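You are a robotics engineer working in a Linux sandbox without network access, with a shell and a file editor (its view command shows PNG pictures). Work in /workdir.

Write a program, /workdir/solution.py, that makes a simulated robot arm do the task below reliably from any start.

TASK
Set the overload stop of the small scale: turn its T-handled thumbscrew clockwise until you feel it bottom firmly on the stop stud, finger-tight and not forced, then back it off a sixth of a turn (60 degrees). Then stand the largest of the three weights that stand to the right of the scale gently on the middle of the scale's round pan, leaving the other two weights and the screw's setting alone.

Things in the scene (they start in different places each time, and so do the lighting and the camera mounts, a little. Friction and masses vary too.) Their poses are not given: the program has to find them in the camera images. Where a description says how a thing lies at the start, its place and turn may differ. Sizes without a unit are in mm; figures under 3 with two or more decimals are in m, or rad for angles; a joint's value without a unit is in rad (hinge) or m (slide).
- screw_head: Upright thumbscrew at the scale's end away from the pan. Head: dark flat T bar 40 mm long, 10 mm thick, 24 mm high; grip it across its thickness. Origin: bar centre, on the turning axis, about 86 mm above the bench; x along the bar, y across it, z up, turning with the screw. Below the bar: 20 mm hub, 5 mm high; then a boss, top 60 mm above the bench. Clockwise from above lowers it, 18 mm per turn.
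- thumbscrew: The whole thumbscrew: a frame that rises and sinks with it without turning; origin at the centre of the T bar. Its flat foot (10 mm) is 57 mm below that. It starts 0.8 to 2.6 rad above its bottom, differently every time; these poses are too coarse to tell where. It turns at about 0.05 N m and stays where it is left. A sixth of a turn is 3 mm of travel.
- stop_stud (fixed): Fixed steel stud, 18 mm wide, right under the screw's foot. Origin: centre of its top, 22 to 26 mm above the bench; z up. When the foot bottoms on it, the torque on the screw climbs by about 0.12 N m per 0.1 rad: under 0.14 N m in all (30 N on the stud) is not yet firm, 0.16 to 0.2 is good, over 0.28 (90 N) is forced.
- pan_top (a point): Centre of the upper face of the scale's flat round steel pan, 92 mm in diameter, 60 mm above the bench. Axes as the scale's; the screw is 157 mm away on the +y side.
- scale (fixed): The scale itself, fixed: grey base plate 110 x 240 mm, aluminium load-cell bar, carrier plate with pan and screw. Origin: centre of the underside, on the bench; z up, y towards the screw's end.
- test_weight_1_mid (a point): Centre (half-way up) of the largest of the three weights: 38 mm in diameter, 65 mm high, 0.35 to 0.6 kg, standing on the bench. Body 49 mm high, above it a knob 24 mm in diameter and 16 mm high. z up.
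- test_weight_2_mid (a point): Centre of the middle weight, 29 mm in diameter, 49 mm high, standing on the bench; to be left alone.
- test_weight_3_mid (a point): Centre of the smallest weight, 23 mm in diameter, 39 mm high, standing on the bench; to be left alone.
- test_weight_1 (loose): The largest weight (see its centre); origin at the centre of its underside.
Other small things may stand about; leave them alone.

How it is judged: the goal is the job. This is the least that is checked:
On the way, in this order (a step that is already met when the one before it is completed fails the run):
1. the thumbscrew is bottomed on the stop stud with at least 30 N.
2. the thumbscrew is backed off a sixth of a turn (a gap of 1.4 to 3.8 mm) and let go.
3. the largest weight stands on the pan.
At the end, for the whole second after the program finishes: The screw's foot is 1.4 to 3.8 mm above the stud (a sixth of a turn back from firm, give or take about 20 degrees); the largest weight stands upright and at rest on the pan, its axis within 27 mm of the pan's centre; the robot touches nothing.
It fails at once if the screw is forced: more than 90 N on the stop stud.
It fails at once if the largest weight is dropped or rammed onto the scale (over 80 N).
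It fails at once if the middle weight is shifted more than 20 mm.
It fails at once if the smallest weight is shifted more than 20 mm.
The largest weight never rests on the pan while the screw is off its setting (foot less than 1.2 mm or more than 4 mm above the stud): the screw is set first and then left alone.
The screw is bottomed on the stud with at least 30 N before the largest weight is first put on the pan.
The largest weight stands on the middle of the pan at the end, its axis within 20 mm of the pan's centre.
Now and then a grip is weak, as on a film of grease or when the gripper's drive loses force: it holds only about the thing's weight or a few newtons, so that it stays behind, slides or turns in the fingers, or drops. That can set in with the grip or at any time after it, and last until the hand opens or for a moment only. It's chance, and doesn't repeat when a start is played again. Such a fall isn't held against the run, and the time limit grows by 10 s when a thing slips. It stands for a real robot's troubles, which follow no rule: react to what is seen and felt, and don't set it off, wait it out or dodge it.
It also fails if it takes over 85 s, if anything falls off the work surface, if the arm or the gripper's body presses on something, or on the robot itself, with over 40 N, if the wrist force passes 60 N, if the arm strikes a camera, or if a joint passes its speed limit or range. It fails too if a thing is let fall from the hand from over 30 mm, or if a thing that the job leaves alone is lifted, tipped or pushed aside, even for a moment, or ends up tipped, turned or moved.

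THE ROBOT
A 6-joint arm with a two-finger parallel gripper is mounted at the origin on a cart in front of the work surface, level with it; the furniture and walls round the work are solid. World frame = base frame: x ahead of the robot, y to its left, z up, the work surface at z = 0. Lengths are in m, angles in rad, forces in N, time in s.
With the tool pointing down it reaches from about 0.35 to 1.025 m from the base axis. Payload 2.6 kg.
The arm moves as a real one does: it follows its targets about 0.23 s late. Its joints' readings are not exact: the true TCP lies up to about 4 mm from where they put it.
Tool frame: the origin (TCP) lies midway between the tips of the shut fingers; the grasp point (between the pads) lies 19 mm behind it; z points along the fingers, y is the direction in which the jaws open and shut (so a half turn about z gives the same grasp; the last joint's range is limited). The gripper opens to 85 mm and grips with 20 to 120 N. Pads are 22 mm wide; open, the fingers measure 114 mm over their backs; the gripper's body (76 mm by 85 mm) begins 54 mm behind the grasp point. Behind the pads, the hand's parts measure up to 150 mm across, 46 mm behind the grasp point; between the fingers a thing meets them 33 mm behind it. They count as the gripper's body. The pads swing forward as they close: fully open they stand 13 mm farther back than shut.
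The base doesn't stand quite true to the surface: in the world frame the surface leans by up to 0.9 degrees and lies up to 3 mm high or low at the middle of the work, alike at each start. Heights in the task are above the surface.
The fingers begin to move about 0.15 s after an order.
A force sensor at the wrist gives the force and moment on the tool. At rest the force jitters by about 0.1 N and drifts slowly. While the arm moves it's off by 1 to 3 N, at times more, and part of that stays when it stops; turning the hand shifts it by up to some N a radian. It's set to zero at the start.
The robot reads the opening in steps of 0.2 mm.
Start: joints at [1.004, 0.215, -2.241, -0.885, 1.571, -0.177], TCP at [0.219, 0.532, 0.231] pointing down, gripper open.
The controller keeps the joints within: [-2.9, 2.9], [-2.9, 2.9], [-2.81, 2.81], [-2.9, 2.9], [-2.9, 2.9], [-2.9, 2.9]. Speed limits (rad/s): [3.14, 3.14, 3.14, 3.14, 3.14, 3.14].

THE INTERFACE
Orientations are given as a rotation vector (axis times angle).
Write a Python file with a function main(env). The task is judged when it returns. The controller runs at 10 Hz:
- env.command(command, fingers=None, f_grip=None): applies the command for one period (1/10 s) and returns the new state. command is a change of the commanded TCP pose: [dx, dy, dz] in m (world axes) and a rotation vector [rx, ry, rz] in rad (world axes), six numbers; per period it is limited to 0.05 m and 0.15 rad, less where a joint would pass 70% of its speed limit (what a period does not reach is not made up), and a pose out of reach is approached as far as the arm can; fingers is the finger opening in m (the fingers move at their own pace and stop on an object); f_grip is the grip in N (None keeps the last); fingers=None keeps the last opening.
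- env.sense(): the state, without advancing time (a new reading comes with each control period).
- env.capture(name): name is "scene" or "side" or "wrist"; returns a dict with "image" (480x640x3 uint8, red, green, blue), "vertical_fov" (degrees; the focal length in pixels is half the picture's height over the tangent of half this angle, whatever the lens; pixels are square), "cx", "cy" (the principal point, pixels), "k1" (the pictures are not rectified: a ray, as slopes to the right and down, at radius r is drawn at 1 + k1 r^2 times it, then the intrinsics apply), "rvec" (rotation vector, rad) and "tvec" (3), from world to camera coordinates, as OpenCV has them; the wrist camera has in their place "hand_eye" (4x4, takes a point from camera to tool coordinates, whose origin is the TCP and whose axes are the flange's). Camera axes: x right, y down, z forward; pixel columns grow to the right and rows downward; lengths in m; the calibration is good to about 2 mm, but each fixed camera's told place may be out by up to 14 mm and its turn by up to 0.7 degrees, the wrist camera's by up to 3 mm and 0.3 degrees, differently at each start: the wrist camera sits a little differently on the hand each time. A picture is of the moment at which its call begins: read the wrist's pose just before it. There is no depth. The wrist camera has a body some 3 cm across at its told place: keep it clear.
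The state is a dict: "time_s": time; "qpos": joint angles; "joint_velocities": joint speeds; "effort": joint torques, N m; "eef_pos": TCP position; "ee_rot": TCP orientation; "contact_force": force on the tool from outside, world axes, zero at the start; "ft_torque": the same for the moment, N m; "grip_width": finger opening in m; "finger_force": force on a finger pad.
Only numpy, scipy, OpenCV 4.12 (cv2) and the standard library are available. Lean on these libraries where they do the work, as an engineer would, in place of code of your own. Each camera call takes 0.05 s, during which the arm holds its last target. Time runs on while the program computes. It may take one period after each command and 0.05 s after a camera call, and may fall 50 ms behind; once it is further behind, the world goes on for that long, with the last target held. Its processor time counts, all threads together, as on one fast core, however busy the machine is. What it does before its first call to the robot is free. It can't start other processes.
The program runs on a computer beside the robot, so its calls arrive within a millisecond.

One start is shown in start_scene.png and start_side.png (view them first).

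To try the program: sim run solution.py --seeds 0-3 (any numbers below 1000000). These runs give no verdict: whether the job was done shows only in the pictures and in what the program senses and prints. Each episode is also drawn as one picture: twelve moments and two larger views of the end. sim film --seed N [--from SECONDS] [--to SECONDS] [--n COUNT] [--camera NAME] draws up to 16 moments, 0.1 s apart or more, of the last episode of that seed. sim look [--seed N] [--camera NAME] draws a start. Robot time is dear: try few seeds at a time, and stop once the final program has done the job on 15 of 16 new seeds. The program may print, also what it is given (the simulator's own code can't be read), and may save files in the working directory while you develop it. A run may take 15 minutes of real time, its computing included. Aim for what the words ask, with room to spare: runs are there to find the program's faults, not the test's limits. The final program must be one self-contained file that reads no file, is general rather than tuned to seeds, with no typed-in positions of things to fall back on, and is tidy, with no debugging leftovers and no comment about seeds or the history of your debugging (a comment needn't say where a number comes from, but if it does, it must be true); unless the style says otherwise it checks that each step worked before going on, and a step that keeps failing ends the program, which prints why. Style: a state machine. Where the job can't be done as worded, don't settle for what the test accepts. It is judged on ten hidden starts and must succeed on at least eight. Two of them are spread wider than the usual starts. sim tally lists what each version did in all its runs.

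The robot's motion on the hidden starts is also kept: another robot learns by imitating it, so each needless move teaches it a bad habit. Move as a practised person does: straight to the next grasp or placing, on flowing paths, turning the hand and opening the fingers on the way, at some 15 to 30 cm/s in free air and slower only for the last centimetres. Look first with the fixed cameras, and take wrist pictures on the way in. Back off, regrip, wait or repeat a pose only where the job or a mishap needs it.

View /workdir/start_scene.png

View /workdir/start_side.png

```bash
cd /workdir; ls -la; sim --help; sim run --help; sim look --help; sim film --help; python3 -V; nproc
```

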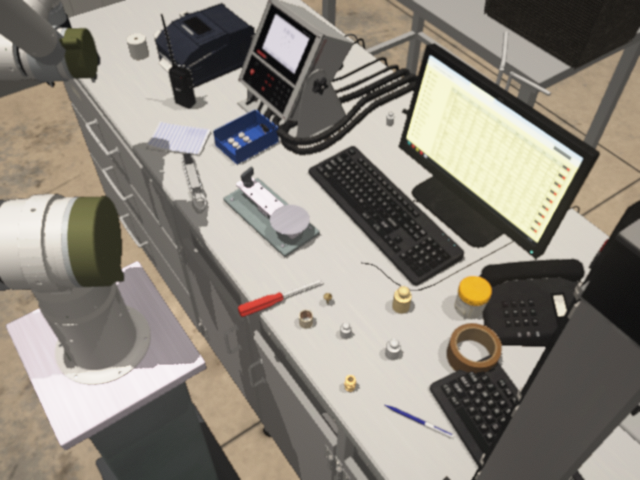

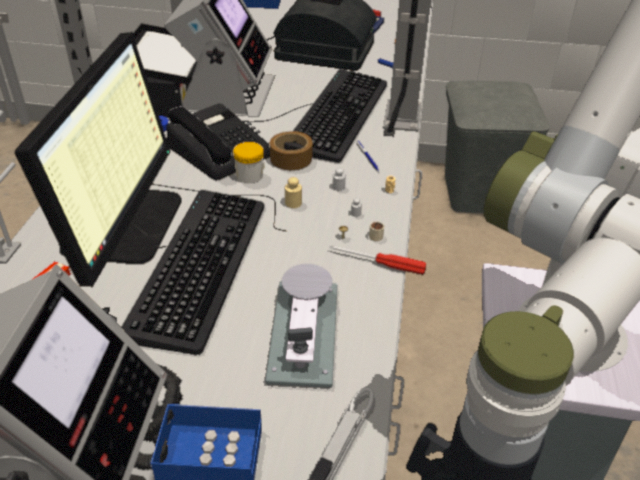

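```text
total 912
drwxr-xr-x  3 agent agent   4096 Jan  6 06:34 .
drwxr-xr-x 23 root  root    4096 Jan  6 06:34 ..
drwxr-xr-x  2 agent agent   4096 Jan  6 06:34 pics
-rw-r--r--  1 agent agent 423788 Jan  1  1970 start_scene.png
-rw-r--r--  1 agent agent 492936 Jan  1  1970 start_side.png
usage: sim [-h] {run,look,film,tally} ...

positional arguments:
  {run,look,film,tally}

options:
  -h, --help            show this help message and exit
usage: sim run [-h] [--seeds SEEDS] [--film] program

positional arguments:
  program

options:
  -h, --help     show this help message and exit
  --seeds SEEDS
  --film
usage: sim look [-h] [--seed SEED] [--camera CAMERA]

options:
  -h, --help       show this help message and exit
  --seed SEED
  --camera CAMERA
usage: sim film [-h] [--seed SEED] [--from START] [--to STOP] [--n N]
                [--camera CAMERA]

options:
  -h, --help       show this help message and exit
  --seed SEED
  --from START
  --to STOP
  --n N
  --camera CAMERA
Python 3.13.15
4
```

```bash
cd /workdir; for s in 0 1 2 3 4 5; do sim look --seed $s; done; sim look --seed 0 --camera wrist; ls -la pics; python3 -c "import cv2,scipy,numpy;print(cv2.__version__)"; python3 -c "import matplotlib"
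```

```text
picture: /workdir/pics/look_1.png
picture: /workdir/pics/look_2.png
picture: /workdir/pics/look_3.png
picture: /workdir/pics/look_4.png
picture: /workdir/pics/look_5.png
picture: /workdir/pics/look_6.png
picture: /workdir/pics/look_7.png
total 2876
drwxr-xr-x 2 agent agent   4096 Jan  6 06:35 .
drwxr-xr-x 3 agent agent   4096 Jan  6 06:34 ..
-rw-r--r-- 1 agent agent 407017 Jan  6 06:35 look_1.png
-rw-r--r-- 1 agent agent 425970 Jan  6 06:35 look_2.png
-rw-r--r-- 1 agent agent 428713 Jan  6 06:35 look_3.png
-rw-r--r-- 1 agent agent 423284 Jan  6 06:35 look_4.png
-rw-r--r-- 1 agent agent 427767 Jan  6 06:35 look_5.png
-rw-r--r-- 1 agent agent 441359 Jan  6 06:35 look_6.png
-rw-r--r-- 1 agent agent 370658 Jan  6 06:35 look_7.png
4.12.0
Traceback (most recent call last):
  File "<string>", line 1, in <module>
    import matplotlib
ModuleNotFoundError: No module named 'matplotlib'
```

```bash
cd /workdir; python3 -c "
import cv2,numpy as np
I=[cv2.imread(f'pics/look_{i}.png') for i in range(1,7)]
print(I[0].shape)
cv2.imwrite('m.png',np.vstack([np.hstack(I[:3]),np.hstack(I[3:])]))"
```

View /workdir/m.png

View /workdir/pics/look_7.png

```text
(480, 640, 3)
```

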